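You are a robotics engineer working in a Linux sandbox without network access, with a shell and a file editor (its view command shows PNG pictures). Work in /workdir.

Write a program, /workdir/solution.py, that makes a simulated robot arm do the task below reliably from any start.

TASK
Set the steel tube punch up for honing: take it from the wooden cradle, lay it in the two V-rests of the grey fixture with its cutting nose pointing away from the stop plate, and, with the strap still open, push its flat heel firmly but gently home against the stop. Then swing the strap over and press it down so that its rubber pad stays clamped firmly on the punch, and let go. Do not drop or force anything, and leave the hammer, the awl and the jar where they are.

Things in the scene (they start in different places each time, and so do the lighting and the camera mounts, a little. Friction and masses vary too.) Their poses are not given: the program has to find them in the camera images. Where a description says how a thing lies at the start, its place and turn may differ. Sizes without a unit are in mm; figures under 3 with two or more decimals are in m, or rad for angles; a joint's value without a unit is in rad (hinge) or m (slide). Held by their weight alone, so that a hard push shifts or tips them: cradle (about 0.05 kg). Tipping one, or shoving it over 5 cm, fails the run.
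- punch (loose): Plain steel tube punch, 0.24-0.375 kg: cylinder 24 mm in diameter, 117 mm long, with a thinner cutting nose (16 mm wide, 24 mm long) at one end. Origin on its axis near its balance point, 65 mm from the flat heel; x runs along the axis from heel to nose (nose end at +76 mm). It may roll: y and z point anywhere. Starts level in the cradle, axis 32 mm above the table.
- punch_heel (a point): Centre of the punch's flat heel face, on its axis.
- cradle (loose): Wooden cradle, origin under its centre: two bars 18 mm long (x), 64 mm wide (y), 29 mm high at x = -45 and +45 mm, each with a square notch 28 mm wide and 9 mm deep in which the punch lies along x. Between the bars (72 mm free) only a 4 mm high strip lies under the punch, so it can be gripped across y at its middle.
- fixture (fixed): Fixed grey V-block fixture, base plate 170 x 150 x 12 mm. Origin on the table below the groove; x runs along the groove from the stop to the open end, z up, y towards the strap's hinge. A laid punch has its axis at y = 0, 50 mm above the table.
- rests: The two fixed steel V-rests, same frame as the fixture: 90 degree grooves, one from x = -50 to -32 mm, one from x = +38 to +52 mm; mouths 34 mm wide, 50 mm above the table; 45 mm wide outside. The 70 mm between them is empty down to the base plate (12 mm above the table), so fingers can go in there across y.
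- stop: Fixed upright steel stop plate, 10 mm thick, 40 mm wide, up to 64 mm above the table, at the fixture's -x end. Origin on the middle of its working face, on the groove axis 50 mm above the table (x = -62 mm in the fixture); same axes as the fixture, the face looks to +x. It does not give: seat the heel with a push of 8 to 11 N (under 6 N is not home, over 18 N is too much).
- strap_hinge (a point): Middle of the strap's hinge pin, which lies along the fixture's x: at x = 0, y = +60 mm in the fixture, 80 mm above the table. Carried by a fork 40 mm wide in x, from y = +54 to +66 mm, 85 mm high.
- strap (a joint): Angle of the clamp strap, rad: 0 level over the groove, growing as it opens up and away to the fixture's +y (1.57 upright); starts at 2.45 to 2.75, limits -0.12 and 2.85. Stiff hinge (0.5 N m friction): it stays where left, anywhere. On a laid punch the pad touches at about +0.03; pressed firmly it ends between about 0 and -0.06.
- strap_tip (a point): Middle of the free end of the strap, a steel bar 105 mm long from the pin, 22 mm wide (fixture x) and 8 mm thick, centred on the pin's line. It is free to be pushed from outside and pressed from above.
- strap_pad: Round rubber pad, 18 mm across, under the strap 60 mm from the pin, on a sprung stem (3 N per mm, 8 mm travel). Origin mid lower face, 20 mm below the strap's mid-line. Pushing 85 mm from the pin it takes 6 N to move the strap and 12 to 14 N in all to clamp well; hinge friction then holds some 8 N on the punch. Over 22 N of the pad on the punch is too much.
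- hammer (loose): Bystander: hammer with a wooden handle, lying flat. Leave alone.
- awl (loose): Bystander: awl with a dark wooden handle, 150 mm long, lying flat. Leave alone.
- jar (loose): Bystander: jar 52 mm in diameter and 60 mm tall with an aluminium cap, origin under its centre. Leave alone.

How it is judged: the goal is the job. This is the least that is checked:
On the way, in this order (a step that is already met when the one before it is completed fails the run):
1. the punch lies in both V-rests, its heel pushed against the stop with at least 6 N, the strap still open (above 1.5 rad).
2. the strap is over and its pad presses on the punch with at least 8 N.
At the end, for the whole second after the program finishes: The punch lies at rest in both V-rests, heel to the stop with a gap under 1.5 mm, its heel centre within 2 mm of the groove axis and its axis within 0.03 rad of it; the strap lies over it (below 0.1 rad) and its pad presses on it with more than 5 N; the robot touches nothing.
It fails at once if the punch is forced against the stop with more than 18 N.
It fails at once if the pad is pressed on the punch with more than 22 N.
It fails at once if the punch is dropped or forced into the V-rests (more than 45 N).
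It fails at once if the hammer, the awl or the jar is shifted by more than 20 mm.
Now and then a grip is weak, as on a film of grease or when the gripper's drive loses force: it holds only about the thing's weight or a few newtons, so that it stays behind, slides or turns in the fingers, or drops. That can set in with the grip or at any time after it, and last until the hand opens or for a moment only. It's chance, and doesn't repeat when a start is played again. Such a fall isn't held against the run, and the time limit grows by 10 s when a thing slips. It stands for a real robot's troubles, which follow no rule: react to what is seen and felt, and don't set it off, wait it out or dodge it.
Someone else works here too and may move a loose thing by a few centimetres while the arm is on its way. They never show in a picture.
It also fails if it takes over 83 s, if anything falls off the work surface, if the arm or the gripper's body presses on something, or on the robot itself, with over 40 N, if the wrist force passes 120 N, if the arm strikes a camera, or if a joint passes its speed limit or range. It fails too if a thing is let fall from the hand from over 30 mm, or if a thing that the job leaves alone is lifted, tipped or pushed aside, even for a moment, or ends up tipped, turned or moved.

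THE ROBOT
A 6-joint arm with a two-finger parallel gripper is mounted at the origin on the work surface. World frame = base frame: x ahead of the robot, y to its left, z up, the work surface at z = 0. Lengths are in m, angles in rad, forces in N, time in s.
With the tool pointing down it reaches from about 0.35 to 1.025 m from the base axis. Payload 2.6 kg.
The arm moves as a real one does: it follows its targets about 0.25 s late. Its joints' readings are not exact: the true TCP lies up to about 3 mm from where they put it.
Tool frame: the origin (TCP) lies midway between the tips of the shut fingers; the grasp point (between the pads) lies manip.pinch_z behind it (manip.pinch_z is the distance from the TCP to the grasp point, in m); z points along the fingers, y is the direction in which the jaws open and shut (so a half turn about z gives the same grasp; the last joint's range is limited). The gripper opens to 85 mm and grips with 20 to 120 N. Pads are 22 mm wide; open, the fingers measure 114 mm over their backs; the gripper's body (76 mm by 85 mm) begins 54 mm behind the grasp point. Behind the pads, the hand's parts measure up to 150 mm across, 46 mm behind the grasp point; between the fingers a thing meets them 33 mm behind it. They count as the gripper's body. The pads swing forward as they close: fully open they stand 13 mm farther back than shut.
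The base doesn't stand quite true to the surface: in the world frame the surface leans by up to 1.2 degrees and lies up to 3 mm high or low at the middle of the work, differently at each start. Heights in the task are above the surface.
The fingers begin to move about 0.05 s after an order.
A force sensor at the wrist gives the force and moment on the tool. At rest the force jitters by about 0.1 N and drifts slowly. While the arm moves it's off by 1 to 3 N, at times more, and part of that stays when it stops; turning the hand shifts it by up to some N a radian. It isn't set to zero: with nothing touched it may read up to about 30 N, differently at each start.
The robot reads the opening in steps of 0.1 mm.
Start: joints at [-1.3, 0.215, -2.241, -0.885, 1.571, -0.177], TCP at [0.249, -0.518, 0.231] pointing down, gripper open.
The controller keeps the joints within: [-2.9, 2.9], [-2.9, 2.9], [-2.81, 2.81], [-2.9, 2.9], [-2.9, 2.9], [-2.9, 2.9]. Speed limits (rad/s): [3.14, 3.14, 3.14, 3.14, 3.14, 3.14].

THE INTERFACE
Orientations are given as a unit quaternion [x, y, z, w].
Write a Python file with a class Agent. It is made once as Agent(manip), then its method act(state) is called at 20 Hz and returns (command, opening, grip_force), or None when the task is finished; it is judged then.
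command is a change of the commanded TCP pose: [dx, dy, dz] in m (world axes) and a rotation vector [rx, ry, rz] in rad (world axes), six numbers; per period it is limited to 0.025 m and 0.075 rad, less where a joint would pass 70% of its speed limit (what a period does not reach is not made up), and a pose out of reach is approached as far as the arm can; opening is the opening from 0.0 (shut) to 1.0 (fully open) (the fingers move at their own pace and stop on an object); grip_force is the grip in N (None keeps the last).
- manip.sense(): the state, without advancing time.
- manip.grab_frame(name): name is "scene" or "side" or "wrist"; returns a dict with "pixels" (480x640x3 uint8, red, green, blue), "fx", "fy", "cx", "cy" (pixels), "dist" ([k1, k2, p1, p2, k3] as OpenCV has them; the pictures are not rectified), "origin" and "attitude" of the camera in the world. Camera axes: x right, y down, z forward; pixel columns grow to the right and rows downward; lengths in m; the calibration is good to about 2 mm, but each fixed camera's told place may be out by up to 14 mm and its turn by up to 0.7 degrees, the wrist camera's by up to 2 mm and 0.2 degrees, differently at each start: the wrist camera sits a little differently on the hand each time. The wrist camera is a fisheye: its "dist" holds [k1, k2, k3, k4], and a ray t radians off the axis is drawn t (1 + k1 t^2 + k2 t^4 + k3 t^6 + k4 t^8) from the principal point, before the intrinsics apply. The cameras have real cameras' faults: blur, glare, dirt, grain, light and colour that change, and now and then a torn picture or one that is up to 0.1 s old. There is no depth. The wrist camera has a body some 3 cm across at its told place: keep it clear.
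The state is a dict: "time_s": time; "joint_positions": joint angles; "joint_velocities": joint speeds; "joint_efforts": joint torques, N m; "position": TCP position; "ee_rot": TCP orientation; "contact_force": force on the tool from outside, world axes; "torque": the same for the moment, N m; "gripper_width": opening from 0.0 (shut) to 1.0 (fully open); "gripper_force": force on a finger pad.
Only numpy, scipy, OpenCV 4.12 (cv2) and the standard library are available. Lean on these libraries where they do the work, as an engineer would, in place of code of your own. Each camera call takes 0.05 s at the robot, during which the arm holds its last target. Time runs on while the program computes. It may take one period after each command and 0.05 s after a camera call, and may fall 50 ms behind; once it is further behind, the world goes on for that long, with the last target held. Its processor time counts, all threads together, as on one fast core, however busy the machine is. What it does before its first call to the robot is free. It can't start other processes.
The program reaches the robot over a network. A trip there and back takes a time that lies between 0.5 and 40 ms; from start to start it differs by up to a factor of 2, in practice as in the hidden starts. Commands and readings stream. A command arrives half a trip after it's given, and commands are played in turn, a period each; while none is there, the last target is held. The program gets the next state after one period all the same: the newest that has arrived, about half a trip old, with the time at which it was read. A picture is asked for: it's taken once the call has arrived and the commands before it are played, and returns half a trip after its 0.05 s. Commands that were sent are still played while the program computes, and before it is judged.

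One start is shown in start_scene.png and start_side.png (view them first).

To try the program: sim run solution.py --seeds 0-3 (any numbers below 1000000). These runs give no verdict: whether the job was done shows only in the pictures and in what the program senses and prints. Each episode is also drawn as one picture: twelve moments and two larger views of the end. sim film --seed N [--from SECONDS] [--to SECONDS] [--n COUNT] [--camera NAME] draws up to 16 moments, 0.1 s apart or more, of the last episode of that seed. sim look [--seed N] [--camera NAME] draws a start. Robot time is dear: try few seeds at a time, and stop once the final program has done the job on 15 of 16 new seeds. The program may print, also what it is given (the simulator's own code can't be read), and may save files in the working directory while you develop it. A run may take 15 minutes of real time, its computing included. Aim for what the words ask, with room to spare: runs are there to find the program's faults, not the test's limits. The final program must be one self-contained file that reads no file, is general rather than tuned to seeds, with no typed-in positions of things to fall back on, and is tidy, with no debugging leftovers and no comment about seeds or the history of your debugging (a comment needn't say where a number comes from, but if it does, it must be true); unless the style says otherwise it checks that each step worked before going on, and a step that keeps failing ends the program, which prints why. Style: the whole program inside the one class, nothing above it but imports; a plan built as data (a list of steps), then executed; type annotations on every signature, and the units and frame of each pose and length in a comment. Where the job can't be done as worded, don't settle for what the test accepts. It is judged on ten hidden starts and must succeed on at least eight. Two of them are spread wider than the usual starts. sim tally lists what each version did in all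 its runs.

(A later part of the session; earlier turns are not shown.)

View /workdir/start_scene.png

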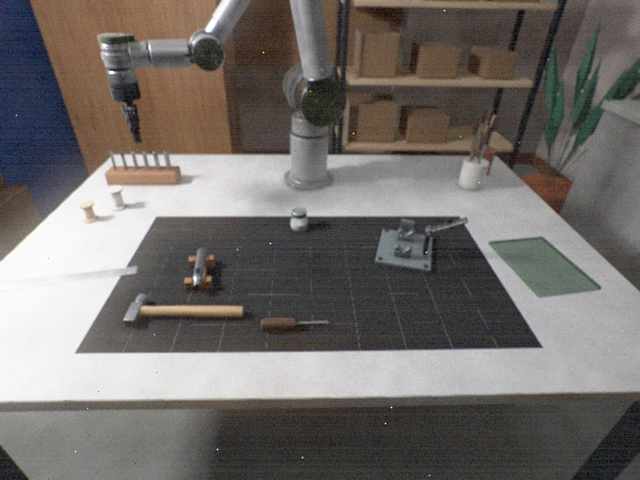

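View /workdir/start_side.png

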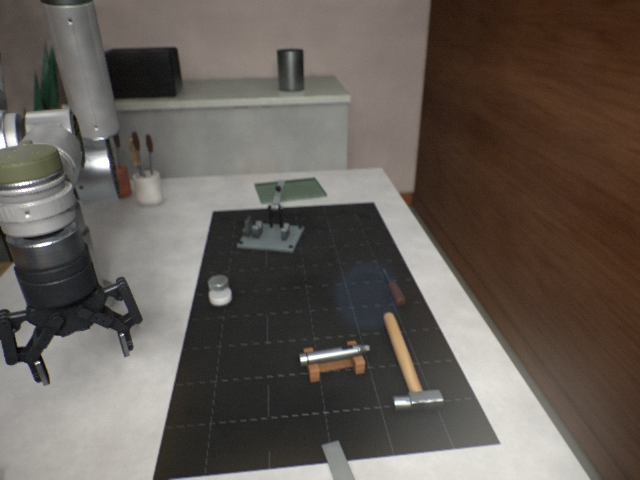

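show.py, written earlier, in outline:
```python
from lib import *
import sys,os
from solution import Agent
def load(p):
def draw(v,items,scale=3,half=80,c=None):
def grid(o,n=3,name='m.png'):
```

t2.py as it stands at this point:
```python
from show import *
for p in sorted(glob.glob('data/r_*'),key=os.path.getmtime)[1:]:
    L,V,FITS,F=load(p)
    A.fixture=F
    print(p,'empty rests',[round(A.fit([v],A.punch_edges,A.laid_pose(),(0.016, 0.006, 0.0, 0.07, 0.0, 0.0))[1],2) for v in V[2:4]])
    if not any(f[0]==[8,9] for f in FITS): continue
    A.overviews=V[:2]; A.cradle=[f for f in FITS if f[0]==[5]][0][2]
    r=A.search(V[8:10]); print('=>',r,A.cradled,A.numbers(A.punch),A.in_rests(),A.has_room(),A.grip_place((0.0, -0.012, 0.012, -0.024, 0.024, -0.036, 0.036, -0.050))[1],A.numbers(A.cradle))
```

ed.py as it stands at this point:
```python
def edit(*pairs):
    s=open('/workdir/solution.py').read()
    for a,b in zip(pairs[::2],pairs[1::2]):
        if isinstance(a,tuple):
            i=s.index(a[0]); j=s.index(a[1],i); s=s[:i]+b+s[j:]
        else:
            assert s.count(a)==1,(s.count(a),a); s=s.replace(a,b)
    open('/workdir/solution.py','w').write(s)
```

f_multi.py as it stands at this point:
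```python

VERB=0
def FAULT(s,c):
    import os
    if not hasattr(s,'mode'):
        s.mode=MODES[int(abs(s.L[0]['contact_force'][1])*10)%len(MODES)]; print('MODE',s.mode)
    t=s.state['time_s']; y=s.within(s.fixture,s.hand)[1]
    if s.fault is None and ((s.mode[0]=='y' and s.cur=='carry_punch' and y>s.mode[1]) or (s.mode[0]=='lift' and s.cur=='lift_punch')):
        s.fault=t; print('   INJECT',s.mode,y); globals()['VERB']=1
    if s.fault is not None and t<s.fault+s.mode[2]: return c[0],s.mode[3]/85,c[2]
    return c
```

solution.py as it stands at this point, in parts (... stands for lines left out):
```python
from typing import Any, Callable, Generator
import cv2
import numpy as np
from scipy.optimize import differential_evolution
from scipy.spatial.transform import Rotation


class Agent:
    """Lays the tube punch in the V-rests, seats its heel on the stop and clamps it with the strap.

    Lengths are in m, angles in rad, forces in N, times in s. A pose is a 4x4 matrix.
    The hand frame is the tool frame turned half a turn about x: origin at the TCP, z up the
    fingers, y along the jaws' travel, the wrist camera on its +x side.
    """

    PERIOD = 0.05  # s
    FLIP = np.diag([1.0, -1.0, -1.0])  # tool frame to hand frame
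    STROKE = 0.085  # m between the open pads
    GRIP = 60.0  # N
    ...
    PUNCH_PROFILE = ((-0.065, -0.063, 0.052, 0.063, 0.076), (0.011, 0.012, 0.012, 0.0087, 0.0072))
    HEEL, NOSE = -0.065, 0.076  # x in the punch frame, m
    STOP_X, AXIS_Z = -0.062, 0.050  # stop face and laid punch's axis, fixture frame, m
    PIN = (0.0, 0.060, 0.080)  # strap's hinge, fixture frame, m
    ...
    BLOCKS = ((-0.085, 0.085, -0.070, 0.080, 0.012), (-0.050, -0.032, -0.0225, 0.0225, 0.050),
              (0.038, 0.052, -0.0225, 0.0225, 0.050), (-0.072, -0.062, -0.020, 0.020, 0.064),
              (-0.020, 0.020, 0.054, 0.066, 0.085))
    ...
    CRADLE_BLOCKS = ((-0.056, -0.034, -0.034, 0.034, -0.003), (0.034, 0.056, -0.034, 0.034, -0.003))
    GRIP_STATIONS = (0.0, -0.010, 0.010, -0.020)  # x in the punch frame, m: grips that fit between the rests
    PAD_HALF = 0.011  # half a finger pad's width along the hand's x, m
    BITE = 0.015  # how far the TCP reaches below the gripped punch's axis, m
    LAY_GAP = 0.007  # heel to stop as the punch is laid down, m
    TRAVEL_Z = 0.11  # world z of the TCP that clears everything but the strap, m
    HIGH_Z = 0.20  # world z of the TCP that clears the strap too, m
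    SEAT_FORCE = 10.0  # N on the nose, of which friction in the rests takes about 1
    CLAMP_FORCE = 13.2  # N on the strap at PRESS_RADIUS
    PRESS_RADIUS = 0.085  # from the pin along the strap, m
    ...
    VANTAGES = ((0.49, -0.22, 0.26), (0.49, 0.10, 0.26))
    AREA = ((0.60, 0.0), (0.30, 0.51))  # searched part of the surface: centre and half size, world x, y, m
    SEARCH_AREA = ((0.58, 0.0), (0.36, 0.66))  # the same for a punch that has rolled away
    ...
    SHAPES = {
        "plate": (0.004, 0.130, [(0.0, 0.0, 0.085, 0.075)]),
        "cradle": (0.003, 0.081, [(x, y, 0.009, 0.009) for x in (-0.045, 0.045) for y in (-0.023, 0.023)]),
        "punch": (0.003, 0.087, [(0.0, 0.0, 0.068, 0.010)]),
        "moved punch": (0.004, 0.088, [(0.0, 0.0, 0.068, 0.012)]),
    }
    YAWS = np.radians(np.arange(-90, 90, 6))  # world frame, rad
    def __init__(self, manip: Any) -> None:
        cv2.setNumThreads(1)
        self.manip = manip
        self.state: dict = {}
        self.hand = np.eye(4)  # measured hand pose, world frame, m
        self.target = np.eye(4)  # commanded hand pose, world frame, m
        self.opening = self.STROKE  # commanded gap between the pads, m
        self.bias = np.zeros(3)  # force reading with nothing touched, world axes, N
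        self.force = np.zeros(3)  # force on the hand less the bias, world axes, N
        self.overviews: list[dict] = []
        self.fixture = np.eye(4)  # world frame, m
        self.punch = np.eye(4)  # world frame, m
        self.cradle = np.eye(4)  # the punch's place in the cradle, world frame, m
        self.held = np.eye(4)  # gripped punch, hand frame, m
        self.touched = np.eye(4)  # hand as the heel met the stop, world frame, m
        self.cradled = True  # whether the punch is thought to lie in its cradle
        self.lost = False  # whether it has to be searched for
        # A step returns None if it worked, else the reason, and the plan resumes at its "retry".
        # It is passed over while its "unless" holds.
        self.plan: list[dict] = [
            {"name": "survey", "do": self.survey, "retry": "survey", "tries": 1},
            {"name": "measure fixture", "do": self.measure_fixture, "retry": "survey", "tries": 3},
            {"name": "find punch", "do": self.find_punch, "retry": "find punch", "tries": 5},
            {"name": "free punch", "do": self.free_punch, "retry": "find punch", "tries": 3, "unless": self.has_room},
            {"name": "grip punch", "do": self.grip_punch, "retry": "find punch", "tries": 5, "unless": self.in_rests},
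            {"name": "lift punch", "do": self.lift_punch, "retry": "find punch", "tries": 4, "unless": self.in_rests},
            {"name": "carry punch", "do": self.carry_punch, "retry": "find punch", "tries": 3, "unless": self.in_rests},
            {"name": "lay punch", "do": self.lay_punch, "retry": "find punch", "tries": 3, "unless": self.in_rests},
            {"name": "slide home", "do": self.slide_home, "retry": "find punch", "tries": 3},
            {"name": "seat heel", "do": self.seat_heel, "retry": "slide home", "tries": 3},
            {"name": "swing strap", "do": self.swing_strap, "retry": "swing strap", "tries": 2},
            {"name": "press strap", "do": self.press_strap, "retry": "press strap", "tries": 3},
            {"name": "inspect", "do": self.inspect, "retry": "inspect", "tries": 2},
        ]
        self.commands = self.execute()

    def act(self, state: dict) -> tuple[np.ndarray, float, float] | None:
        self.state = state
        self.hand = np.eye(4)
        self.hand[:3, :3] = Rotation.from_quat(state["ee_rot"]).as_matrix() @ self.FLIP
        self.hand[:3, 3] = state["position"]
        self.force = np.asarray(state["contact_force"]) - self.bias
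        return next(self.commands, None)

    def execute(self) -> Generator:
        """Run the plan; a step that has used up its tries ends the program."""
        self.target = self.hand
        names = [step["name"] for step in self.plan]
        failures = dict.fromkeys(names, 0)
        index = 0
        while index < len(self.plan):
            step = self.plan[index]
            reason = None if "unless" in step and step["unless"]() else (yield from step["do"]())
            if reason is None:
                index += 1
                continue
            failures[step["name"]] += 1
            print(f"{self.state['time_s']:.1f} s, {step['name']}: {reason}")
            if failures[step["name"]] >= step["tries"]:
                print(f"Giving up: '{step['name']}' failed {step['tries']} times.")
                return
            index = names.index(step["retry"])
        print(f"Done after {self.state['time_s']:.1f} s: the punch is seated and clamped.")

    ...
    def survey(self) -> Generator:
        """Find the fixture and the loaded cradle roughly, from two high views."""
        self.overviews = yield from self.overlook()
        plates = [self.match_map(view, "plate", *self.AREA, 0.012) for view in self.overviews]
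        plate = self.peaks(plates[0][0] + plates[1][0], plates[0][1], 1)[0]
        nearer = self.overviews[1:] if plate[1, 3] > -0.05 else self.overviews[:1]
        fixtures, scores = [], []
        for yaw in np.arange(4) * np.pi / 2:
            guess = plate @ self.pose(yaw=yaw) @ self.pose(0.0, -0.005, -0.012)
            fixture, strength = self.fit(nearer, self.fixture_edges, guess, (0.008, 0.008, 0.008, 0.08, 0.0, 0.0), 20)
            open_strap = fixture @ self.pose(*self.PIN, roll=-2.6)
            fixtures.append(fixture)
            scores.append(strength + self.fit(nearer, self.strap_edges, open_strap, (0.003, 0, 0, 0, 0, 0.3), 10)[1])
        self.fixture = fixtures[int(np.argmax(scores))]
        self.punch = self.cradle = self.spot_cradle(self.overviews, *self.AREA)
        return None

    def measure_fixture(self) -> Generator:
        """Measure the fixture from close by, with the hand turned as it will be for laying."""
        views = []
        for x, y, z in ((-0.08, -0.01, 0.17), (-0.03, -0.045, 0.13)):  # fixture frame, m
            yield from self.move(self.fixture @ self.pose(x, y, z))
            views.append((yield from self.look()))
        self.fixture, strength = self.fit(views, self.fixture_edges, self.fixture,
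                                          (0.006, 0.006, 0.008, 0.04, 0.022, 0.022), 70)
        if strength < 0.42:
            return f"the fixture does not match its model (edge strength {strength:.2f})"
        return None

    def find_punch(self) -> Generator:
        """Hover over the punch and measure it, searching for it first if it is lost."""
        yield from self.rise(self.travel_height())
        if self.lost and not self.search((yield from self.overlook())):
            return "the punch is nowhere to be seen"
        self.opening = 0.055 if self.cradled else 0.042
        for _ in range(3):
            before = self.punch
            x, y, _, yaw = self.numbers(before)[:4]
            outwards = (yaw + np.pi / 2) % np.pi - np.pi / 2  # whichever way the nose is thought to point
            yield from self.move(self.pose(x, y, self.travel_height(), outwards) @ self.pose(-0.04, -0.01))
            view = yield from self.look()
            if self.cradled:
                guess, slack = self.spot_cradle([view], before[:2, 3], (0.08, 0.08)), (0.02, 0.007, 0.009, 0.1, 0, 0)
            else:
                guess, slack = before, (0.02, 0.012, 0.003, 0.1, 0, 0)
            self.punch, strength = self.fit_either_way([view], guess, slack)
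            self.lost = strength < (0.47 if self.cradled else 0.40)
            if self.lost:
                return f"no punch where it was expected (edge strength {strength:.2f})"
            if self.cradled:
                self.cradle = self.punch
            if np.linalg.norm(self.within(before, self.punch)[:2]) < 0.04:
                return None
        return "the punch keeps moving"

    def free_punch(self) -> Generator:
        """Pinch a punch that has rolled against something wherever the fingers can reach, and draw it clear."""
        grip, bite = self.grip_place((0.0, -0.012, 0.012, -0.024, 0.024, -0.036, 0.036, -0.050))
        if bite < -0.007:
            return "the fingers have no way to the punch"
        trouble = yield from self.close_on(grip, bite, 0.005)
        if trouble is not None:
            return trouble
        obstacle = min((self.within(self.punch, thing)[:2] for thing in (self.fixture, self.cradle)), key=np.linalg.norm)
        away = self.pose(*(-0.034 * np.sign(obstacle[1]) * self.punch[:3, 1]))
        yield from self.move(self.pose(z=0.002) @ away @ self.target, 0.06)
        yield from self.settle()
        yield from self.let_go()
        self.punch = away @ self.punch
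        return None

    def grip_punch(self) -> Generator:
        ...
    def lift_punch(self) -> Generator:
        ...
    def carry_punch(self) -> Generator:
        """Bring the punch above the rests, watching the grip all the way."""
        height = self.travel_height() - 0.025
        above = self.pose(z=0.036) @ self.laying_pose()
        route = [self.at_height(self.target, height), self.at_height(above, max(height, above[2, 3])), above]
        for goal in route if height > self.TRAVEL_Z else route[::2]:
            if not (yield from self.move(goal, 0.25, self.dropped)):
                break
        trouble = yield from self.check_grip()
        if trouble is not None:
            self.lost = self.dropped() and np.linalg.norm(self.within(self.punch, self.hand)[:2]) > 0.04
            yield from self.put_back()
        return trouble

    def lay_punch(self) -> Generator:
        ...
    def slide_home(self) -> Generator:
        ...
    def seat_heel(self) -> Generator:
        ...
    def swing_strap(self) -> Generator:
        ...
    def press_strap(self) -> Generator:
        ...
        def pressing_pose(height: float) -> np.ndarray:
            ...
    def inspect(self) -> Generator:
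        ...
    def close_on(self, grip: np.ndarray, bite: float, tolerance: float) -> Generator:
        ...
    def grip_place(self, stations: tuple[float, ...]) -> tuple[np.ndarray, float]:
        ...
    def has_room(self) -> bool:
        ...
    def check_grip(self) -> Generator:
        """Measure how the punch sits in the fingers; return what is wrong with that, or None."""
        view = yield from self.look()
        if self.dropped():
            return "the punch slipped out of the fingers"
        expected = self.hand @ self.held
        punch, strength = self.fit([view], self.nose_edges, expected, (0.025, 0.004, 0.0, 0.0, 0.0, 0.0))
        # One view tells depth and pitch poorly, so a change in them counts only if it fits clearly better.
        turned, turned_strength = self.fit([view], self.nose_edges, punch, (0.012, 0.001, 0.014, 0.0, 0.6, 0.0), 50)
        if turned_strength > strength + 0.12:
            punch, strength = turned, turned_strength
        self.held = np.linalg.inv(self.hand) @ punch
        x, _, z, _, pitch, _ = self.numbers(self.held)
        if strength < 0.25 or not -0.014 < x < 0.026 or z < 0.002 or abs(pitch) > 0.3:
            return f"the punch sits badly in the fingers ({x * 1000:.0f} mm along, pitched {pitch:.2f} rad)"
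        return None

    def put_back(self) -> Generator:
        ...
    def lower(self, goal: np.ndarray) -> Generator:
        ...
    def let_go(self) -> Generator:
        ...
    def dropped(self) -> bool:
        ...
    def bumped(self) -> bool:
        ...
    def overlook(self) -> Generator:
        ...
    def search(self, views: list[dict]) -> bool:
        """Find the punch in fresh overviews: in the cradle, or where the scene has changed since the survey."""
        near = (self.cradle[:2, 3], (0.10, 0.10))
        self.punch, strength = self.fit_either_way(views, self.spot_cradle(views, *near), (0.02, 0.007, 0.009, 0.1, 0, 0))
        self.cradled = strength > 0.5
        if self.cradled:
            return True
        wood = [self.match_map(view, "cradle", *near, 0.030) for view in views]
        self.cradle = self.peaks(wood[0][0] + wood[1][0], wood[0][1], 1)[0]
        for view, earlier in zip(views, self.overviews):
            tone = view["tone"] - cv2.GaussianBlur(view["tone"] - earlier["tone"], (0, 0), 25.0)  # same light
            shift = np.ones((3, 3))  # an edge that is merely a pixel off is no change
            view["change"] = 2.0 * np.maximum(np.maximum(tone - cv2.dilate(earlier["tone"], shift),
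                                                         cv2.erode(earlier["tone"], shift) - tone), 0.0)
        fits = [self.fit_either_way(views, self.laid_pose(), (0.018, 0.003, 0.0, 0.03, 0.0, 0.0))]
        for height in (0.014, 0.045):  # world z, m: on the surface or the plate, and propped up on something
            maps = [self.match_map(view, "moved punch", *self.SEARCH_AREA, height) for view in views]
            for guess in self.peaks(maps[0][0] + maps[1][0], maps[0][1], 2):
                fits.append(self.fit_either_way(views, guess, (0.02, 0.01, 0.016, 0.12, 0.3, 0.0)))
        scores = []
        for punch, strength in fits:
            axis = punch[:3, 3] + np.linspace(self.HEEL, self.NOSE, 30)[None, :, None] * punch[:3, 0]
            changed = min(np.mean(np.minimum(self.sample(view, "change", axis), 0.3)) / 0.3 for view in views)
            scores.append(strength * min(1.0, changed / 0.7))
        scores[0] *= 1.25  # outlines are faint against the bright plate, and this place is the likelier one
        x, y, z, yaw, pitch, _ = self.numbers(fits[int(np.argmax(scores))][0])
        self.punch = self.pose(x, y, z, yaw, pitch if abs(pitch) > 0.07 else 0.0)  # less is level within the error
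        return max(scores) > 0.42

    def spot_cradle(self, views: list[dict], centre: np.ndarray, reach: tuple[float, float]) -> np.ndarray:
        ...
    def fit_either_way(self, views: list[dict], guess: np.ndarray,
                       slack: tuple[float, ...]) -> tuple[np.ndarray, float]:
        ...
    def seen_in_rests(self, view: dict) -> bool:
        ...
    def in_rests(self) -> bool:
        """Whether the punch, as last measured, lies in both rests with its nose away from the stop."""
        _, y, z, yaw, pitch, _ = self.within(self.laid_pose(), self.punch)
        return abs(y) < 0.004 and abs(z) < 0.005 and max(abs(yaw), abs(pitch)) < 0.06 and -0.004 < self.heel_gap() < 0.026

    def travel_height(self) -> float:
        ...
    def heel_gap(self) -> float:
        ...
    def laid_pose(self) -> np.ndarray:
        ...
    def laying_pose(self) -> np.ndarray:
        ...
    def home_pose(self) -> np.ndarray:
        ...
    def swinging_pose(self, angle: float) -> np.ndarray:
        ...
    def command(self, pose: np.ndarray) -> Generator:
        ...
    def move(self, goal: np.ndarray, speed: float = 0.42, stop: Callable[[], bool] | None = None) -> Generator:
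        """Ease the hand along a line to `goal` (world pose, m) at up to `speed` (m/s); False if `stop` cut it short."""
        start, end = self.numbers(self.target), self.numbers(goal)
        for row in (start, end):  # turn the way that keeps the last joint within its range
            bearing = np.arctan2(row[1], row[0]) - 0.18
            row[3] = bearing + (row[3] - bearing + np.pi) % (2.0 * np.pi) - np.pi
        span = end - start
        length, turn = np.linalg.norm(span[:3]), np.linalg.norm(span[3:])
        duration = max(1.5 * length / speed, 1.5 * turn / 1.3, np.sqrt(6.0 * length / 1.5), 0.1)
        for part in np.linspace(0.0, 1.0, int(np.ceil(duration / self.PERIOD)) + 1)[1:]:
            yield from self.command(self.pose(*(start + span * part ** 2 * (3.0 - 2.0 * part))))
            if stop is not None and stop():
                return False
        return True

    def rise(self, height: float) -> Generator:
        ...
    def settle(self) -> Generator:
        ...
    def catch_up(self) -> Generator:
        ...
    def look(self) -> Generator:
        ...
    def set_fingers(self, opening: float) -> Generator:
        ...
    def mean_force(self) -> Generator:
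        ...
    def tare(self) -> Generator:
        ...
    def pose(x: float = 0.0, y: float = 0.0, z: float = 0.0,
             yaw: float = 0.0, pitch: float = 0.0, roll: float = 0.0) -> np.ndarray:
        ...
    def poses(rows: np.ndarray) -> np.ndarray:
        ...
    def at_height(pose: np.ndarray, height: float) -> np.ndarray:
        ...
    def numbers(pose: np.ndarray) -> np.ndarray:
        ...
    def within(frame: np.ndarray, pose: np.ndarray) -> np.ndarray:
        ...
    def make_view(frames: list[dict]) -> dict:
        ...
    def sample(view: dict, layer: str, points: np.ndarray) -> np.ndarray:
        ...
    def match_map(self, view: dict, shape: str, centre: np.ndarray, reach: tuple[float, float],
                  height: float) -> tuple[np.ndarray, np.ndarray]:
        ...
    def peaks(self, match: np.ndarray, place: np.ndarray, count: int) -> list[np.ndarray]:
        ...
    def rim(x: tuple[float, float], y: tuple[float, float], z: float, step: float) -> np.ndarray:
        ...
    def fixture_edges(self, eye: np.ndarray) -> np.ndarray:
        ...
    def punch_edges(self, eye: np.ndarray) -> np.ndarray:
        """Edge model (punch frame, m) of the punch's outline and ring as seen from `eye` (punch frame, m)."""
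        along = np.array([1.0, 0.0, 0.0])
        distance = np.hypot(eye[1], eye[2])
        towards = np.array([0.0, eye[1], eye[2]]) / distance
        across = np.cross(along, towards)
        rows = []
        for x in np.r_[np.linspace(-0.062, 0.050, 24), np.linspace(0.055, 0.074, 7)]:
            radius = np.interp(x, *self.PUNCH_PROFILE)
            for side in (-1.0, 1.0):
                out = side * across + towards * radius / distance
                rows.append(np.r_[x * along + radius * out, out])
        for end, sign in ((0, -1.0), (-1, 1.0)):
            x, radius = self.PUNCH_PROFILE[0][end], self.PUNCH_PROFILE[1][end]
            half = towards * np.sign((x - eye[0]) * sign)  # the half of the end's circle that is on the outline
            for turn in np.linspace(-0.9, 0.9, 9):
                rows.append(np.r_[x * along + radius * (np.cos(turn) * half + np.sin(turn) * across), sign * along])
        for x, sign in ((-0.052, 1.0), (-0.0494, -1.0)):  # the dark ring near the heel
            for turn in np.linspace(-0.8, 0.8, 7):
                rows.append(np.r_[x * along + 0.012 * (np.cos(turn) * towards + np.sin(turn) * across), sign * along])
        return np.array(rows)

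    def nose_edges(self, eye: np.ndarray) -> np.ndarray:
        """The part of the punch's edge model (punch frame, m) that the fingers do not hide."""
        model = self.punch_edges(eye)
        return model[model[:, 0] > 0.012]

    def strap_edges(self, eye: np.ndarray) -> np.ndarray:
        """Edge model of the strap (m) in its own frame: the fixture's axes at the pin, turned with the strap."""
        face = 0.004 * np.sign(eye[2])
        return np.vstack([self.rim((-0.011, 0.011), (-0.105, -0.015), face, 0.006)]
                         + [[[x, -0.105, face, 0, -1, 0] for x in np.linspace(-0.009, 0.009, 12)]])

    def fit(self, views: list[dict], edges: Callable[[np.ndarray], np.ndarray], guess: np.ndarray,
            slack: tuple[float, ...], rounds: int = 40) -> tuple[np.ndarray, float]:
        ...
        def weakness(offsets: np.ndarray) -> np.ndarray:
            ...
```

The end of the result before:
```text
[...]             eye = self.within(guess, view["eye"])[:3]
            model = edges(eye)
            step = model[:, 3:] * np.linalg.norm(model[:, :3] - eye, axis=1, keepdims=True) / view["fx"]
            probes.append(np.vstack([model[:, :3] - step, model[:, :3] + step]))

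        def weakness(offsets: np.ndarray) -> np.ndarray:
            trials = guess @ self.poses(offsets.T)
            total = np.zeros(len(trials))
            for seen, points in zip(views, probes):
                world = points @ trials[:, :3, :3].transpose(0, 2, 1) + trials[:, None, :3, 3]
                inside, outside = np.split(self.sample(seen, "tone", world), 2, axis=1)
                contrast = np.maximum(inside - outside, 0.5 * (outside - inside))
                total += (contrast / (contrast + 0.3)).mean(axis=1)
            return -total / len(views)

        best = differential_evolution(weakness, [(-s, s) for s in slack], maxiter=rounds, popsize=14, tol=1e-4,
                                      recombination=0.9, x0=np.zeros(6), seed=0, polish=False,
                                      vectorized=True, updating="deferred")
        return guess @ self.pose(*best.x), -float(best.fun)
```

```bash
cd /workdir; cat > t2.py <<'E'
from show import *
def sh(eye):
    t=np.array([0,eye[1],eye[2]]);t/=np.linalg.norm(t); a=np.cross([1,0,0],t); ex=np.array([1.,0,0])
    return np.vstack([A.nose_edges(eye)]+[np.r_[x*ex+.0117*(np.cos(u)*t+np.sin(u)*a),s*ex] for x,s in ((.0512,1),(.0532,-1)) for u in np.linspace(-.8,.8,7)])
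for p in sorted(glob.glob('data/r_*'),key=os.path.getmtime)[1:]:
    L,V,FITS,F=load(p)
    for f in [f for f in FITS if f[1]=='nose_edges'][::2]:
        v=V[f[0][0]]; T=f[2]; eye=A.within(T,v['eye'])[:3]
        t=np.array([0,eye[1],eye[2]]);t/=np.linalg.norm(t); a=np.cross([1,0,0],t); xs=np.arange(.046,.058,.0005)
        P=np.array([[[x,0,0]+.0117*(np.cos(u)*t+np.sin(u)*a) for x in xs] for u in np.linspace(-.6,.6,7)])
        pr=A.sample(v,'tone',P@T[:3,:3].T+T[:3,3]).mean(0); out=[]
        for ed in (A.nose_edges,sh):
            for dp in (0,.15,-.15):
                a1,s1=A.fit([v],ed,f[4]@A.pose(pitch=dp),(0.025,0.004,0,0,0,0)); a2,s2=A.fit([v],ed,a1,(0.012,0.001,0.014,0,.6,0),50)
                out.append((round(s2-s1,2),round(float(A.within(f[4],a2)[4]),2)))
        print(v['cur'][:5],xs[pr.argmin()].round(4),(np.median(pr)-pr.min()).round(2),out[:3],'|',out[3:])
E
python3 t2.py
```

```text
lift_ 0.053 0.25 [(0.03, -0.03), (0.02, 0.06), (0.05, -0.04)] | [(0.01, 0.02), (0.07, 0.03), (0.09, 0.02)]
carry 0.052 0.16 [(0.01, 0.08), (0.01, 0.09), (0.04, -0.04)] | [(0.0, 0.03), (0.05, 0.03), (0.09, -0.02)]
lift_ 0.052 0.59 [(0.01, 0.03), (0.04, 0.02), (0.03, -0.07)] | [(0.01, -0.05), (0.08, -0.05), (0.08, 0.04)]
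carry 0.0515 0.32 [(0.02, 0.04), (0.02, 0.05), (0.07, -0.05)] | [(0.01, -0.02), (0.04, -0.03), (0.13, -0.05)]
lift_ 0.0525 0.27 [(0.01, 0.05), (0.02, 0.06), (0.07, -0.01)] | [(0.02, 0.04), (0.07, 0.01), (0.11, 0.09)]
carry 0.053 0.17 [(0.02, 0.02), (0.01, 0.02), (0.04, -0.05)] | [(0.04, 0.0), (0.06, 0.0), (0.08, -0.08)]
lift_ 0.052 0.55 [(0.0, 0.01), (0.02, 0.02), (0.06, 0.01)] | [(0.0, 0.02), (0.05, 0.04), (0.16, 0.01)]
lift_ 0.051 0.43 [(0.01, 0.02), (0.04, 0.03), (0.05, 0.01)] | [(0.04, -0.05), (0.11, -0.06), (0.11, -0.04)]
carry 0.051 0.43 [(0.01, 0.06), (0.05, -0.04), (0.05, 0.05)] | [(0.03, -0.02), (0.11, -0.02), (0.11, -0.02)]
lift_ 0.052 0.25 [(0.02, 0.06), (0.03, 0.05), (0.02, -0.2)] | [(0.0, 0.0), (0.03, 0.06), (0.08, -0.01)]
lift_ 0.0495 0.27 [(0.07, -0.18), (0.1, -0.18), (0.04, -0.16)] | [(0.09, -0.19), (0.12, -0.19), (0.08, -0.17)]
carry 0.05 0.31 [(0.02, -0.25), (0.04, 0.02), (0.05, -0.24)] | [(0.06, -0.18), (0.08, -0.21), (0.08, -0.06)]
lift_ 0.0525 0.23 [(0.01, 0.03), (0.04, 0.03), (0.04, -0.04)] | [(0.02, 0.03), (0.09, 0.04), (0.08, 0.07)]
lift_ 0.052 0.35 [(0.01, 0.08), (0.02, 0.08), (0.09, -0.08)] | [(0.0, -0.0), (0.06, 0.02), (0.17, -0.01)]
carry 0.052 0.35 [(0.03, 0.01), (0.03, 0.01), (0.08, -0.06)] | [(0.01, -0.03), (0.08, -0.02), (0.16, -0.05)]
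lift_ 0.0515 0.26 [(0.0, 0.01), (0.06, 0.0), (0.03, 0.04)] | [(0.0, -0.01), (0.08, -0.02), (0.08, 0.01)]
lift_ 0.0515 0.29 [(0.0, 0.02), (0.05, -0.02), (0.08, -0.05)] | [(0.0, 0.02), (0.1, 0.0), (0.15, -0.04)]
carry 0.0515 0.25 [(0.05, -0.09), (0.06, -0.08), (0.09, -0.12)] | [(0.01, -0.09), (0.07, -0.09), (0.15, -0.09)]
lift_ 0.051 0.23 [(0.01, 0.03), (0.03, 0.03), (0.04, -0.08)] | [(0.03, -0.06), (0.04, 0.01), (0.1, -0.04)]
lift_ 0.0515 0.26 [(0.0, 0.01), (0.04, -0.03), (0.07, -0.06)] | [(0.02, 0.0), (0.06, -0.08), (0.14, -0.03)]
carry 0.0505 0.31 [(0.0, -0.02), (0.04, 0.05), (0.07, 0.01)] | [(0.01, -0.02), (0.08, -0.03), (0.09, -0.04)]
lift_ 0.053 0.51 [(0.0, -0.01), (0.05, -0.02), (0.06, -0.19)] | [(0.01, 0.01), (0.01, 0.04), (0.14, 0.03)]
carry 0.053 0.52 [(0.05, 0.05), (0.01, 0.04), (0.08, -0.5)] | [(0.04, 0.02), (0.04, 0.02), (0.17, 0.01)]
lift_ 0.0515 0.24 [(0.05, 0.06), (0.01, 0.07), (0.03, -0.07)] | [(0.0, 0.02), (0.02, 0.03), (0.11, 0.0)]
carry 0.051 0.26 [(0.01, 0.04), (0.03, 0.03), (0.08, 0.02)] | [(0.01, 0.0), (0.04, 0.05), (0.11, -0.05)]
lift_ 0.0525 0.45 [(0.05, -0.1), (0.04, -0.09), (0.1, -0.15)] | [(0.01, 0.07), (0.08, -0.1), (0.19, -0.01)]
lift_ 0.0525 0.41 [(0.01, 0.06), (0.05, 0.04), (0.02, -0.08)] | [(0.01, 0.06), (0.1, 0.03), (0.1, 0.04)]
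lift_ 0.052 0.21 [(0.0, 0.05), (0.01, 0.08), (0.05, 0.0)] | [(0.0, -0.0), (0.04, -0.0), (0.11, -0.01)]
lift_ 0.0545 0.39 [(0.05, -0.01), (0.08, -0.04), (0.03, -0.36)] | [(0.08, 0.06), (0.06, -0.04), (0.04, -0.05)]
lift_ 0.051 0.24 [(0.0, 0.02), (0.03, 0.14), (0.02, -0.04)] | [(0.0, 0.01), (0.06, -0.02), (0.1, -0.03)]
carry 0.051 0.4 [(0.05, -0.11), (0.07, -0.11), (0.08, -0.13)] | [(0.03, -0.18), (0.09, -0.18), (0.15, -0.12)]
```

```bash
cd /workdir; python3 - <<'E'
from ed import edit
edit(('        for x, sign in ((-0.052','    def strap_edges'),'''        return np.vstack([rows, self.ring_edges(eye, -0.0507, 0.0013)])

    def nose_edges(self, eye: np.ndarray) -> np.ndarray:
        """Edge model (punch frame, m) of the part that the fingers do not hide, with the line of its shoulder."""
        model = self.punch_edges(eye)
        return np.vstack([model[model[:, 0] > 0.012], self.ring_edges(eye, 0.052, 0.001)])

    @staticmethod
    def ring_edges(eye: np.ndarray, x: float, half_width: float) -> np.ndarray:
        """Edge model of a dark line around the punch at `x`, on the side facing `eye` (all punch frame, m)."""
        turns = np.arctan2(eye[2], eye[1]) + np.linspace(-0.8, 0.8, 7)
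        return np.array([[x - side * half_width, 0.012 * np.cos(turn), 0.012 * np.sin(turn), side, 0.0, 0.0]
                         for side in (-1.0, 1.0) for turn in turns])

''',
'strength + 0.12','strength + 0.075',
'''        obstacle = min((self.within(self.punch, thing)[:2] for thing in (self.fixture, self.cradle)), key=np.linalg.norm)
''','''        neighbours = [self.within(self.punch, thing)[:2] for thing in (self.fixture, self.cradle)]  # punch frame, m
        obstacle = min(neighbours, key=np.linalg.norm)
''',
'''        self.punch, strength = self.fit_either_way(views, self.spot_cradle(views, *near), (0.02, 0.007, 0.009, 0.1, 0, 0))
''','''        self.punch, strength = self.fit_either_way(views, self.spot_cradle(views, *near), self.CRADLE_SLACK)
''',
'(0.08, 0.08)), (0.02, 0.007, 0.009, 0.1, 0, 0)','(0.08, 0.08)), self.CRADLE_SLACK',
'''    YAWS =''','''    CRADLE_SLACK = (0.02, 0.007, 0.009, 0.1, 0.0, 0.0)  # error of a spotted cradle, punch frame: 3 in m, 3 in rad
    YAWS =''',
'''        return abs(y) < 0.004 and abs(z) < 0.005 and max(abs(yaw), abs(pitch)) < 0.06 and -0.004 < self.heel_gap() < 0.026
''','''        on_axis = abs(y) < 0.004 and abs(z) < 0.005 and max(abs(yaw), abs(pitch)) < 0.06
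        return on_axis and -0.004 < self.heel_gap() < 0.026
''',
'''        fixtures, scores = [], []
''','''        fits, scores = [], []
''',
'fixtures.append(fixture)','fits.append((fixture, strength))',
('        self.fixture = fixtures[','\n    def measure_fixture'),'''        self.fixture, strength = fits[int(np.argmax(scores))]
        self.punch = self.cradle = self.spot_cradle(self.overviews, *self.AREA)
        return None if strength > 0.4 else f"no fixture in sight (edge strength {strength:.2f})"
''',
'"retry": "survey", "tries": 1','"retry": "survey", "tries": 3',
'''        route = [self.at_height(self.target, height), self.at_height(above, max(height, above[2, 3])), above]
        for goal in route if height > self.TRAVEL_Z else route[::2]:
''','''        over_strap = [self.at_height(above, height)] if height > self.TRAVEL_Z else []
        for goal in [self.at_height(self.target, height), *over_strap, above]:  # world poses, m
''',
'''        height = self.travel_height() - 0.025
''','''        height = self.travel_height() - 0.025  # world z, m; low, so that a slip does little harm
''',
'np.arctan2(row[1], row[0]) - 0.18','np.arctan2(row[1], row[0]) - 0.18  # about the first joint\'s angle, rad',
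'''    def act(self, state: dict) -> tuple[np.ndarray, float, float] | None:
''','''    def act(self, state: dict) -> tuple[np.ndarray, float, float] | None:
        """Take in the robot's state and return the plan's next command, or None when it has ended."""
''',
'''        """Run the plan; a step that has used up its tries ends the program."""
''','''        """Run the plan, yielding a command each period; a step that has used up its tries ends the program."""
''',
'''    Lengths are in m, angles in rad, forces in N, times in s. A pose is a 4x4 matrix.
''','''    Lengths are in m, angles in rad, forces in N, times in s. A pose is a 4x4 matrix; an offset
    chained to its right is in that pose's own frame, one chained to its left in the world frame.
''')
E
awk 'length>120{print FILENAME": "FNR}' solution.py; sed -n 262,540p solution.py
(cat f_multi.py; echo "MODES=[('y',-.055,.15,26),('y',-.03,.15,26)]") | sed "s/globals()\['VERB'\]=1/pass/" > f1.py; python3 build.py f1.py; sim run dev.py --seeds 15,16 | grep -v "] >"
```

```text
        yield from self.move(self.touched @ self.pose(0.009, 0.0, 0.009))
        return f"the punch stuck {short * 1000:.1f} mm short of the stop" if short > 0.007 else None

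    def seat_heel(self) -> Generator:
        """Load the heel against the stop to SEAT_FORCE.

        The arm gives upwards under this load about as much as backwards and would lift the nose
        out of its rest, so the fingers come in on a falling diagonal and keep bearing down lightly.
        """
        along, up = self.fixture[:3, 0], self.fixture[:3, 2]
        yield from self.settle()
        yield from self.tare()
        force, steady = np.zeros(3), 0  # smoothed, fixture axes, N; periods spent at the wanted load
        for _ in range(200):
            to_go = self.within(self.touched, self.target)[0]
            steady = steady + 1 if force[0] > self.SEAT_FORCE - 0.8 and force[2] > 0.0 else 0
            if steady >= 4 or force[0] > 13.5 or to_go < -0.012:
                break
            speed = np.clip(0.0003 * (self.SEAT_FORCE - force[0]), 0.0, 0.002)  # m/s
            if force[0] < 1.5:
                sink = speed = 0.009 if to_go > 0.0015 else speed
            else:
                sink = 0.8 * speed + 0.0004 * (1.5 - force[2])
            yield from self.command(self.pose(*(-self.PERIOD * (speed * along + sink * up))) @ self.target)
            force += 0.6 * (self.force @ self.fixture[:3, :3] - force)
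        yield from self.move(self.touched @ self.pose(0.012, 0.0, 0.004), 0.06)
        yield from self.rise(self.TRAVEL_Z)
        if steady < 4:
            return f"the push did not hold steady and ended at {force[0]:.1f} N"
        print(f"Heel seated with {force[0]:.1f} N on the nose.")
        return None

    def swing_strap(self) -> Generator:
        """Get the shut fingers under the open strap's tip and sweep it over until it is nearly down."""
        start = self.swinging_pose(2.92)
        outside = start @ self.pose(0.02, 0.0, 0.07)  # up the fingers' own line and clear of the strap's tip
        yield from self.rise(self.HIGH_Z)
        yield from self.move(self.at_height(outside, self.HIGH_Z))
        yield from self.move(outside)
        yield from self.catch_up()
        yield from self.move(start, 0.2)
        yield from self.settle()
        yield from self.tare()
        felt = []
        for angle in np.linspace(2.92, 0.13, 76):
            yield from self.command(self.swinging_pose(angle))
            felt.append(np.linalg.norm(self.force))
            if felt[-1] > 30.0:
                yield from self.move(self.hand @ self.pose(0.01, 0.0, 0.04), 0.1)
                return "the strap jams"
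        yield from self.settle()
        yield from self.move(self.pose(z=0.015) @ self.target)
        if np.median(felt[-30:]) < 2.5:
            return "the strap was not felt on the fingers"
        return None

    def press_strap(self) -> Generator:
        """Press the strap down with the edge of the fingertips until the pad is well sprung."""
        up = self.fixture[:3, 2]

        def pressing_pose(height: float) -> np.ndarray:
            """World pose (m) of the hand, leaning to the hinge, with its lowest edge `height` (m) over the pin."""
            edge = self.pose(0.0, self.PIN[1] - self.PRESS_RADIUS, self.PIN[2] + height, np.pi / 2, 0.15)
            return self.fixture @ edge @ self.pose(x=-self.PAD_HALF)

        yield from self.move(pressing_pose(0.036))
        yield from self.settle()
        yield from self.tare()
        yield from self.move(pressing_pose(0.009), 0.035)
        force, depth = 0.0, 0.0
        while force < self.CLAMP_FORCE - 0.5 and depth < 0.025:
            step = np.clip(0.0013 * (self.CLAMP_FORCE - force), 0.0012, 0.007) * self.PERIOD
            yield from self.command(self.pose(*(-step * up)) @ self.target)
            force, depth = force + 0.6 * (self.force @ up - force), depth + step
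        force = (yield from self.mean_force()) @ up
        edge = self.within(self.fixture, self.hand @ self.pose(x=self.PAD_HALF))
        angle = (edge[2] - self.PIN[2] - 0.004) / self.PRESS_RADIUS
        yield from self.move(self.pose(z=0.04) @ self.target, 0.06)
        if force < 12.0 or not -0.11 < angle < 0.05:
            return f"the press ended at {force:.1f} N with the strap at {angle:.2f} rad"
        print(f"Strap pressed with {force:.1f} N to {angle:.3f} rad.")
        return None

    def inspect(self) -> Generator:
        """From clear of everything, see that the punch is still in the rests with its heel at the stop."""
        yield from self.move(self.fixture @ self.pose(-0.005, -0.10, 0.125, np.pi / 2))
        view = yield from self.look()
        # Measuring the fixture again in the same picture cancels the camera's mounting error.
        self.fixture, _ = self.fit([view], self.fixture_edges, self.fixture, (0.006, 0.006, 0.0, 0.02, 0.0, 0.0))
        if not self.seen_in_rests(view) or self.heel_gap() > 0.003:
            return "the punch is not seen seated under the strap"
        return None

    # ------------------------------------------------------------------ handling the punch

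    def close_on(self, grip: np.ndarray, bite: float, tolerance: float) -> Generator:
        """Close the fingers at `grip` (world pose on the punch's axis, m), reaching `bite` (m) below it.

        A last look from just above has to find the punch within `tolerance` (m) of where it was.
        Returns what went wrong, or None.
        """
        yield from self.move(grip @ self.pose(z=0.03))
        view = yield from self.look()
        seen, strength = self.fit([view], self.punch_edges, self.punch, (0.03, 0.010, 0.003, 0.06, 0.0, 0.0), 50)
        moved = np.linalg.norm(self.within(self.punch, seen)[:2])
        grip, self.punch = seen @ np.linalg.inv(self.punch) @ grip, seen
        if strength < 0.3 or moved > tolerance:
            return "the punch is no longer where it was"
        yield from self.tare()
        goal = grip @ self.pose(z=-bite)
        legs = [(goal, 0.06)] if self.cradled else [(goal @ self.pose(z=0.010), 0.04), (goal, 0.012)]
        for pose, speed in legs:
            if not (yield from self.move(pose, speed, self.bumped)):
                yield from self.command(self.hand @ self.pose(z=0.002))
                if self.within(goal, self.hand)[2] > 0.005:
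                    return "the fingers met something on the way down"
                break
        yield from self.settle()
        yield from self.tare()
        self.held = np.linalg.inv(self.hand) @ self.punch
        yield from self.set_fingers(0.0)
        if self.dropped():
            yield from self.set_fingers(0.042)
            return "the fingers did not close on the punch"
        return None

    def grip_place(self, stations: tuple[float, ...]) -> tuple[np.ndarray, float]:
        """The first of `stations` (x in the punch frame, m) that leaves the fingers about the most room.

        Returns its world pose (m) and how far below it the TCP can go (m).
        """
        if self.cradled:
            return self.punch, self.BITE
        x, y = np.meshgrid(np.linspace(-0.015, 0.015, 5), np.linspace(-0.038, 0.038, 15))
        footprint = np.stack([x.ravel(), y.ravel(), np.zeros(x.size), np.ones(x.size)])  # of the fingers, grip frame, m
        best = (self.punch, -np.inf)
        for station in stations:
            grip, bite = self.punch @ self.pose(station), 0.009
            for frame, blocks in ((self.fixture, self.BLOCKS), (self.cradle, self.CRADLE_BLOCKS)):
                x, y, z, _ = np.linalg.inv(frame) @ grip @ footprint
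                for x0, x1, y0, y1, top in blocks:
                    if np.any((x0 < x) & (x < x1) & (y0 < y) & (y < y1)):
                        bite = min(bite, z.mean() - top - 0.001)
            if bite > best[1] + 0.003:
                best = (grip, bite)
        return best

    def has_room(self) -> bool:
        """Whether the punch can be gripped well where it lies."""
        return self.grip_place(self.GRIP_STATIONS)[1] > 0.005

    def check_grip(self) -> Generator:
        """Measure how the punch sits in the fingers; return what is wrong with that, or None."""
        view = yield from self.look()
        if self.dropped():
            return "the punch slipped out of the fingers"
        expected = self.hand @ self.held
        punch, strength = self.fit([view], self.nose_edges, expected, (0.025, 0.004, 0.0, 0.0, 0.0, 0.0))
        # One view tells depth and pitch poorly, so a change in them counts only if it fits clearly better.
        turned, turned_strength = self.fit([view], self.nose_edges, punch, (0.012, 0.001, 0.014, 0.0, 0.6, 0.0), 50)
        if turned_strength > strength + 0.075:
            punch, strength = turned, turned_strength
        self.held = np.linalg.inv(self.hand) @ punch
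        x, _, z, _, pitch, _ = self.numbers(self.held)
        if strength < 0.25 or not -0.014 < x < 0.026 or z < 0.002 or abs(pitch) > 0.3:
            return f"the punch sits badly in the fingers ({x * 1000:.0f} mm along, pitched {pitch:.2f} rad)"
        return None

    def put_back(self) -> Generator:
        """Set a badly held punch down where it was taken from, and open the hand."""
        if not self.dropped():
            place = self.punch @ self.pose(-self.held[0, 3], 0.0, -self.held[2, 3])
            yield from self.move(self.at_height(place, self.target[2, 3]), 0.25)
            yield from self.settle()
            yield from self.tare()
            yield from self.lower(place)
        yield from self.let_go()

    def lower(self, goal: np.ndarray) -> Generator:
        """Go straight down until the held punch is carried from below, expected at hand pose `goal` (world, m)."""
        across = self.hand[:3, 1]
        aim = self.pose(*(across * (across @ (goal[:3, 3] - self.hand[:3, 3]))))  # makes up for joint friction
        yield from self.command(aim @ self.target)
        while self.target[2, 3] > goal[2, 3] - 0.008 and not self.dropped():
            side, carried = self.force @ across, self.force[2]
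            if carried > 9.0 or (carried > 4.5 and abs(side) < 0.4 * carried):
                break
            speed = 0.012 if self.target[2, 3] > goal[2, 3] + 0.006 and carried < 1.5 else 0.004  # m/s
            drift = 0.0015 * side if carried > 1.0 else 0.0  # m/s; lets a groove's flank centre the punch
            yield from self.command(self.pose(*(self.PERIOD * (drift * across - [0.0, 0.0, speed]))) @ self.target)

    def let_go(self) -> Generator:
        """Ease the fingers off the punch, opening only as far as the fixture leaves room for."""
        for opening in np.linspace(0.021, 0.030, 6):  # m
            self.opening = opening
            yield from self.command(self.target)
        yield from self.set_fingers(0.040)

    def dropped(self) -> bool:
        """Whether the gap between the pads shows that they are not on the punch's body."""
        return not 0.018 < self.state["gripper_width"] * self.STROKE < 0.028

    def bumped(self) -> bool:
        """Whether something presses on the hand from below."""
        return self.force[2] > 5.0

    # ------------------------------------------------------------------ where things are

    def overlook(self) -> Generator:
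        """Return a view from each of the VANTAGES."""
        self.opening = self.STROKE
        yield from self.rise(self.HIGH_Z)
        views = []
        for place in self.VANTAGES:
            yield from self.move(self.pose(*place))
            views.append((yield from self.look()))
        return views

    def search(self, views: list[dict]) -> bool:
        """Find the punch in fresh overviews: in the cradle, or where the scene has changed since the survey."""
        near = (self.cradle[:2, 3], (0.10, 0.10))
        self.punch, strength = self.fit_either_way(views, self.spot_cradle(views, *near), self.CRADLE_SLACK)
        self.cradled = strength > 0.5
        if self.cradled:
            return True
        wood = [self.match_map(view, "cradle", *near, 0.030) for view in views]
        self.cradle = self.peaks(wood[0][0] + wood[1][0], wood[0][1], 1)[0]
        for view, earlier in zip(views, self.overviews):
            tone = view["tone"] - cv2.GaussianBlur(view["tone"] - earlier["tone"], (0, 0), 25.0)  # same light
            shift = np.ones((3, 3))  # an edge that is merely a pixel off is no change
            view["change"] = 2.0 * np.maximum(np.maximum(tone - cv2.dilate(earlier["tone"], shift),
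                                                         cv2.erode(earlier["tone"], shift) - tone), 0.0)
        fits = [self.fit_either_way(views, self.laid_pose(), (0.018, 0.003, 0.0, 0.03, 0.0, 0.0))]
        for height in (0.014, 0.045):  # world z, m: on the surface or the plate, and propped up on something
            maps = [self.match_map(view, "moved punch", *self.SEARCH_AREA, height) for view in views]
            for guess in self.peaks(maps[0][0] + maps[1][0], maps[0][1], 2):
                fits.append(self.fit_either_way(views, guess, (0.02, 0.01, 0.016, 0.12, 0.3, 0.0)))
        scores = []
        for punch, strength in fits:
            axis = punch[:3, 3] + np.linspace(self.HEEL, self.NOSE, 30)[None, :, None] * punch[:3, 0]
            changed = min(np.mean(np.minimum(self.sample(view, "change", axis), 0.3)) / 0.3 for view in views)
            scores.append(strength * min(1.0, changed / 0.7))
        scores[0] *= 1.25  # outlines are faint against the bright plate, and this place is the likelier one
        x, y, z, yaw, pitch, _ = self.numbers(fits[int(np.argmax(scores))][0])
        self.punch = self.pose(x, y, z, yaw, pitch if abs(pitch) > 0.07 else 0.0)  # less is level within the error
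        return max(scores) > 0.42

    def spot_cradle(self, views: list[dict], centre: np.ndarray, reach: tuple[float, float]) -> np.ndarray:
        """Rough world pose (m) of the punch as a bright bar between the cradle's four wooden cheeks.

        The search covers `centre` (world x, y, m) +- `reach` (m).
        """
        match = 0.0
        for view in views:
            wood, places = self.match_map(view, "cradle", centre, reach, 0.030)
            steel, _ = self.match_map(view, "punch", centre, reach, 0.030)
            match = match + np.maximum(wood, 0.0) * np.maximum(steel, 0.0)
        return self.peaks(match, places, 1)[0]

    def fit_either_way(self, views: list[dict], guess: np.ndarray,
                       slack: tuple[float, ...]) -> tuple[np.ndarray, float]:
        """Fit the punch about `guess` (world pose, m) with its nose at either end, and keep the better."""
        fits = [self.fit(views, self.punch_edges, guess @ self.pose(yaw=yaw), slack) for yaw in (0.0, np.pi)]
        return fits[int(fits[1][1] > fits[0][1])]

    def seen_in_rests(self, view: dict) -> bool:
        """Measure the punch about the groove, and return whether it lies there."""
        self.punch, strength = self.fit([view], self.punch_edges, self.laid_pose(),
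                                        (0.016, 0.006, 0.0, 0.07, 0.0, 0.0))
        return strength > 0.35 and self.in_rests()

    def in_rests(self) -> bool:
        """Whether the punch, as last measured, lies in both rests with its nose away from the stop."""
        _, y, z, yaw, pitch, _ = self.within(self.laid_pose(), self.punch)
        on_axis = abs(y) < 0.004 and abs(z) < 0.005 and max(abs(yaw), abs(pitch)) < 0.06
        return on_axis and -0.004 < self.heel_gap() < 0.026

    def travel_height(self) -> float:
        """World z (m) at which the TCP can pass between the punch and the rests."""
seed 15: ran (82.86 s, 1.74 s of it while the program computed)
  peaks (forces smoothed over 0.04 s; joint_speed as a share of its limit): {'wrist_N': 15.05, 'joint_speed': 0.33}
  printed:
    MODE ('y', -0.055, 0.15, 26)
       INJECT ('y', -0.055, 0.15, 26) -0.04744119465899163
    18.9 s, carry punch: the punch slipped out of the fingers
    38.8 s, grip punch: the fingers did not close on the punch
    Heel seated with 10.1 N on the nose.
    Strap pressed with 13.2 N to -0.033 rad.
    Done after 81.5 s: the punch is seated and clamped.
    LOG /workdir/data/r_-2.02_-1.84.pk
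seed 16: ran (57.91 s, 2.56 s of it while the program computed)
  peaks (forces smoothed over 0.04 s; joint_speed as a share of its limit): {'wrist_N': 15.45, 'joint_speed': 0.45}
  printed:
    MODE ('y', -0.03, 0.15, 26)
       INJECT ('y', -0.03, 0.15, 26) -0.02910657494131691
    20.5 s, carry punch: the punch slipped out of the fingers
    Heel seated with 10.1 N on the nose.
    Strap pressed with 13.0 N to -0.032 rad.
    Done after 56.4 s: the punch is seated and clamped.
    LOG /workdir/data/r_5.19_-1.33.pk
seed 15 drawn, picture: /workdir/pics/film_25_15.png
seed 16 drawn, picture: /workdir/pics/film_25_16.png
2 run
```

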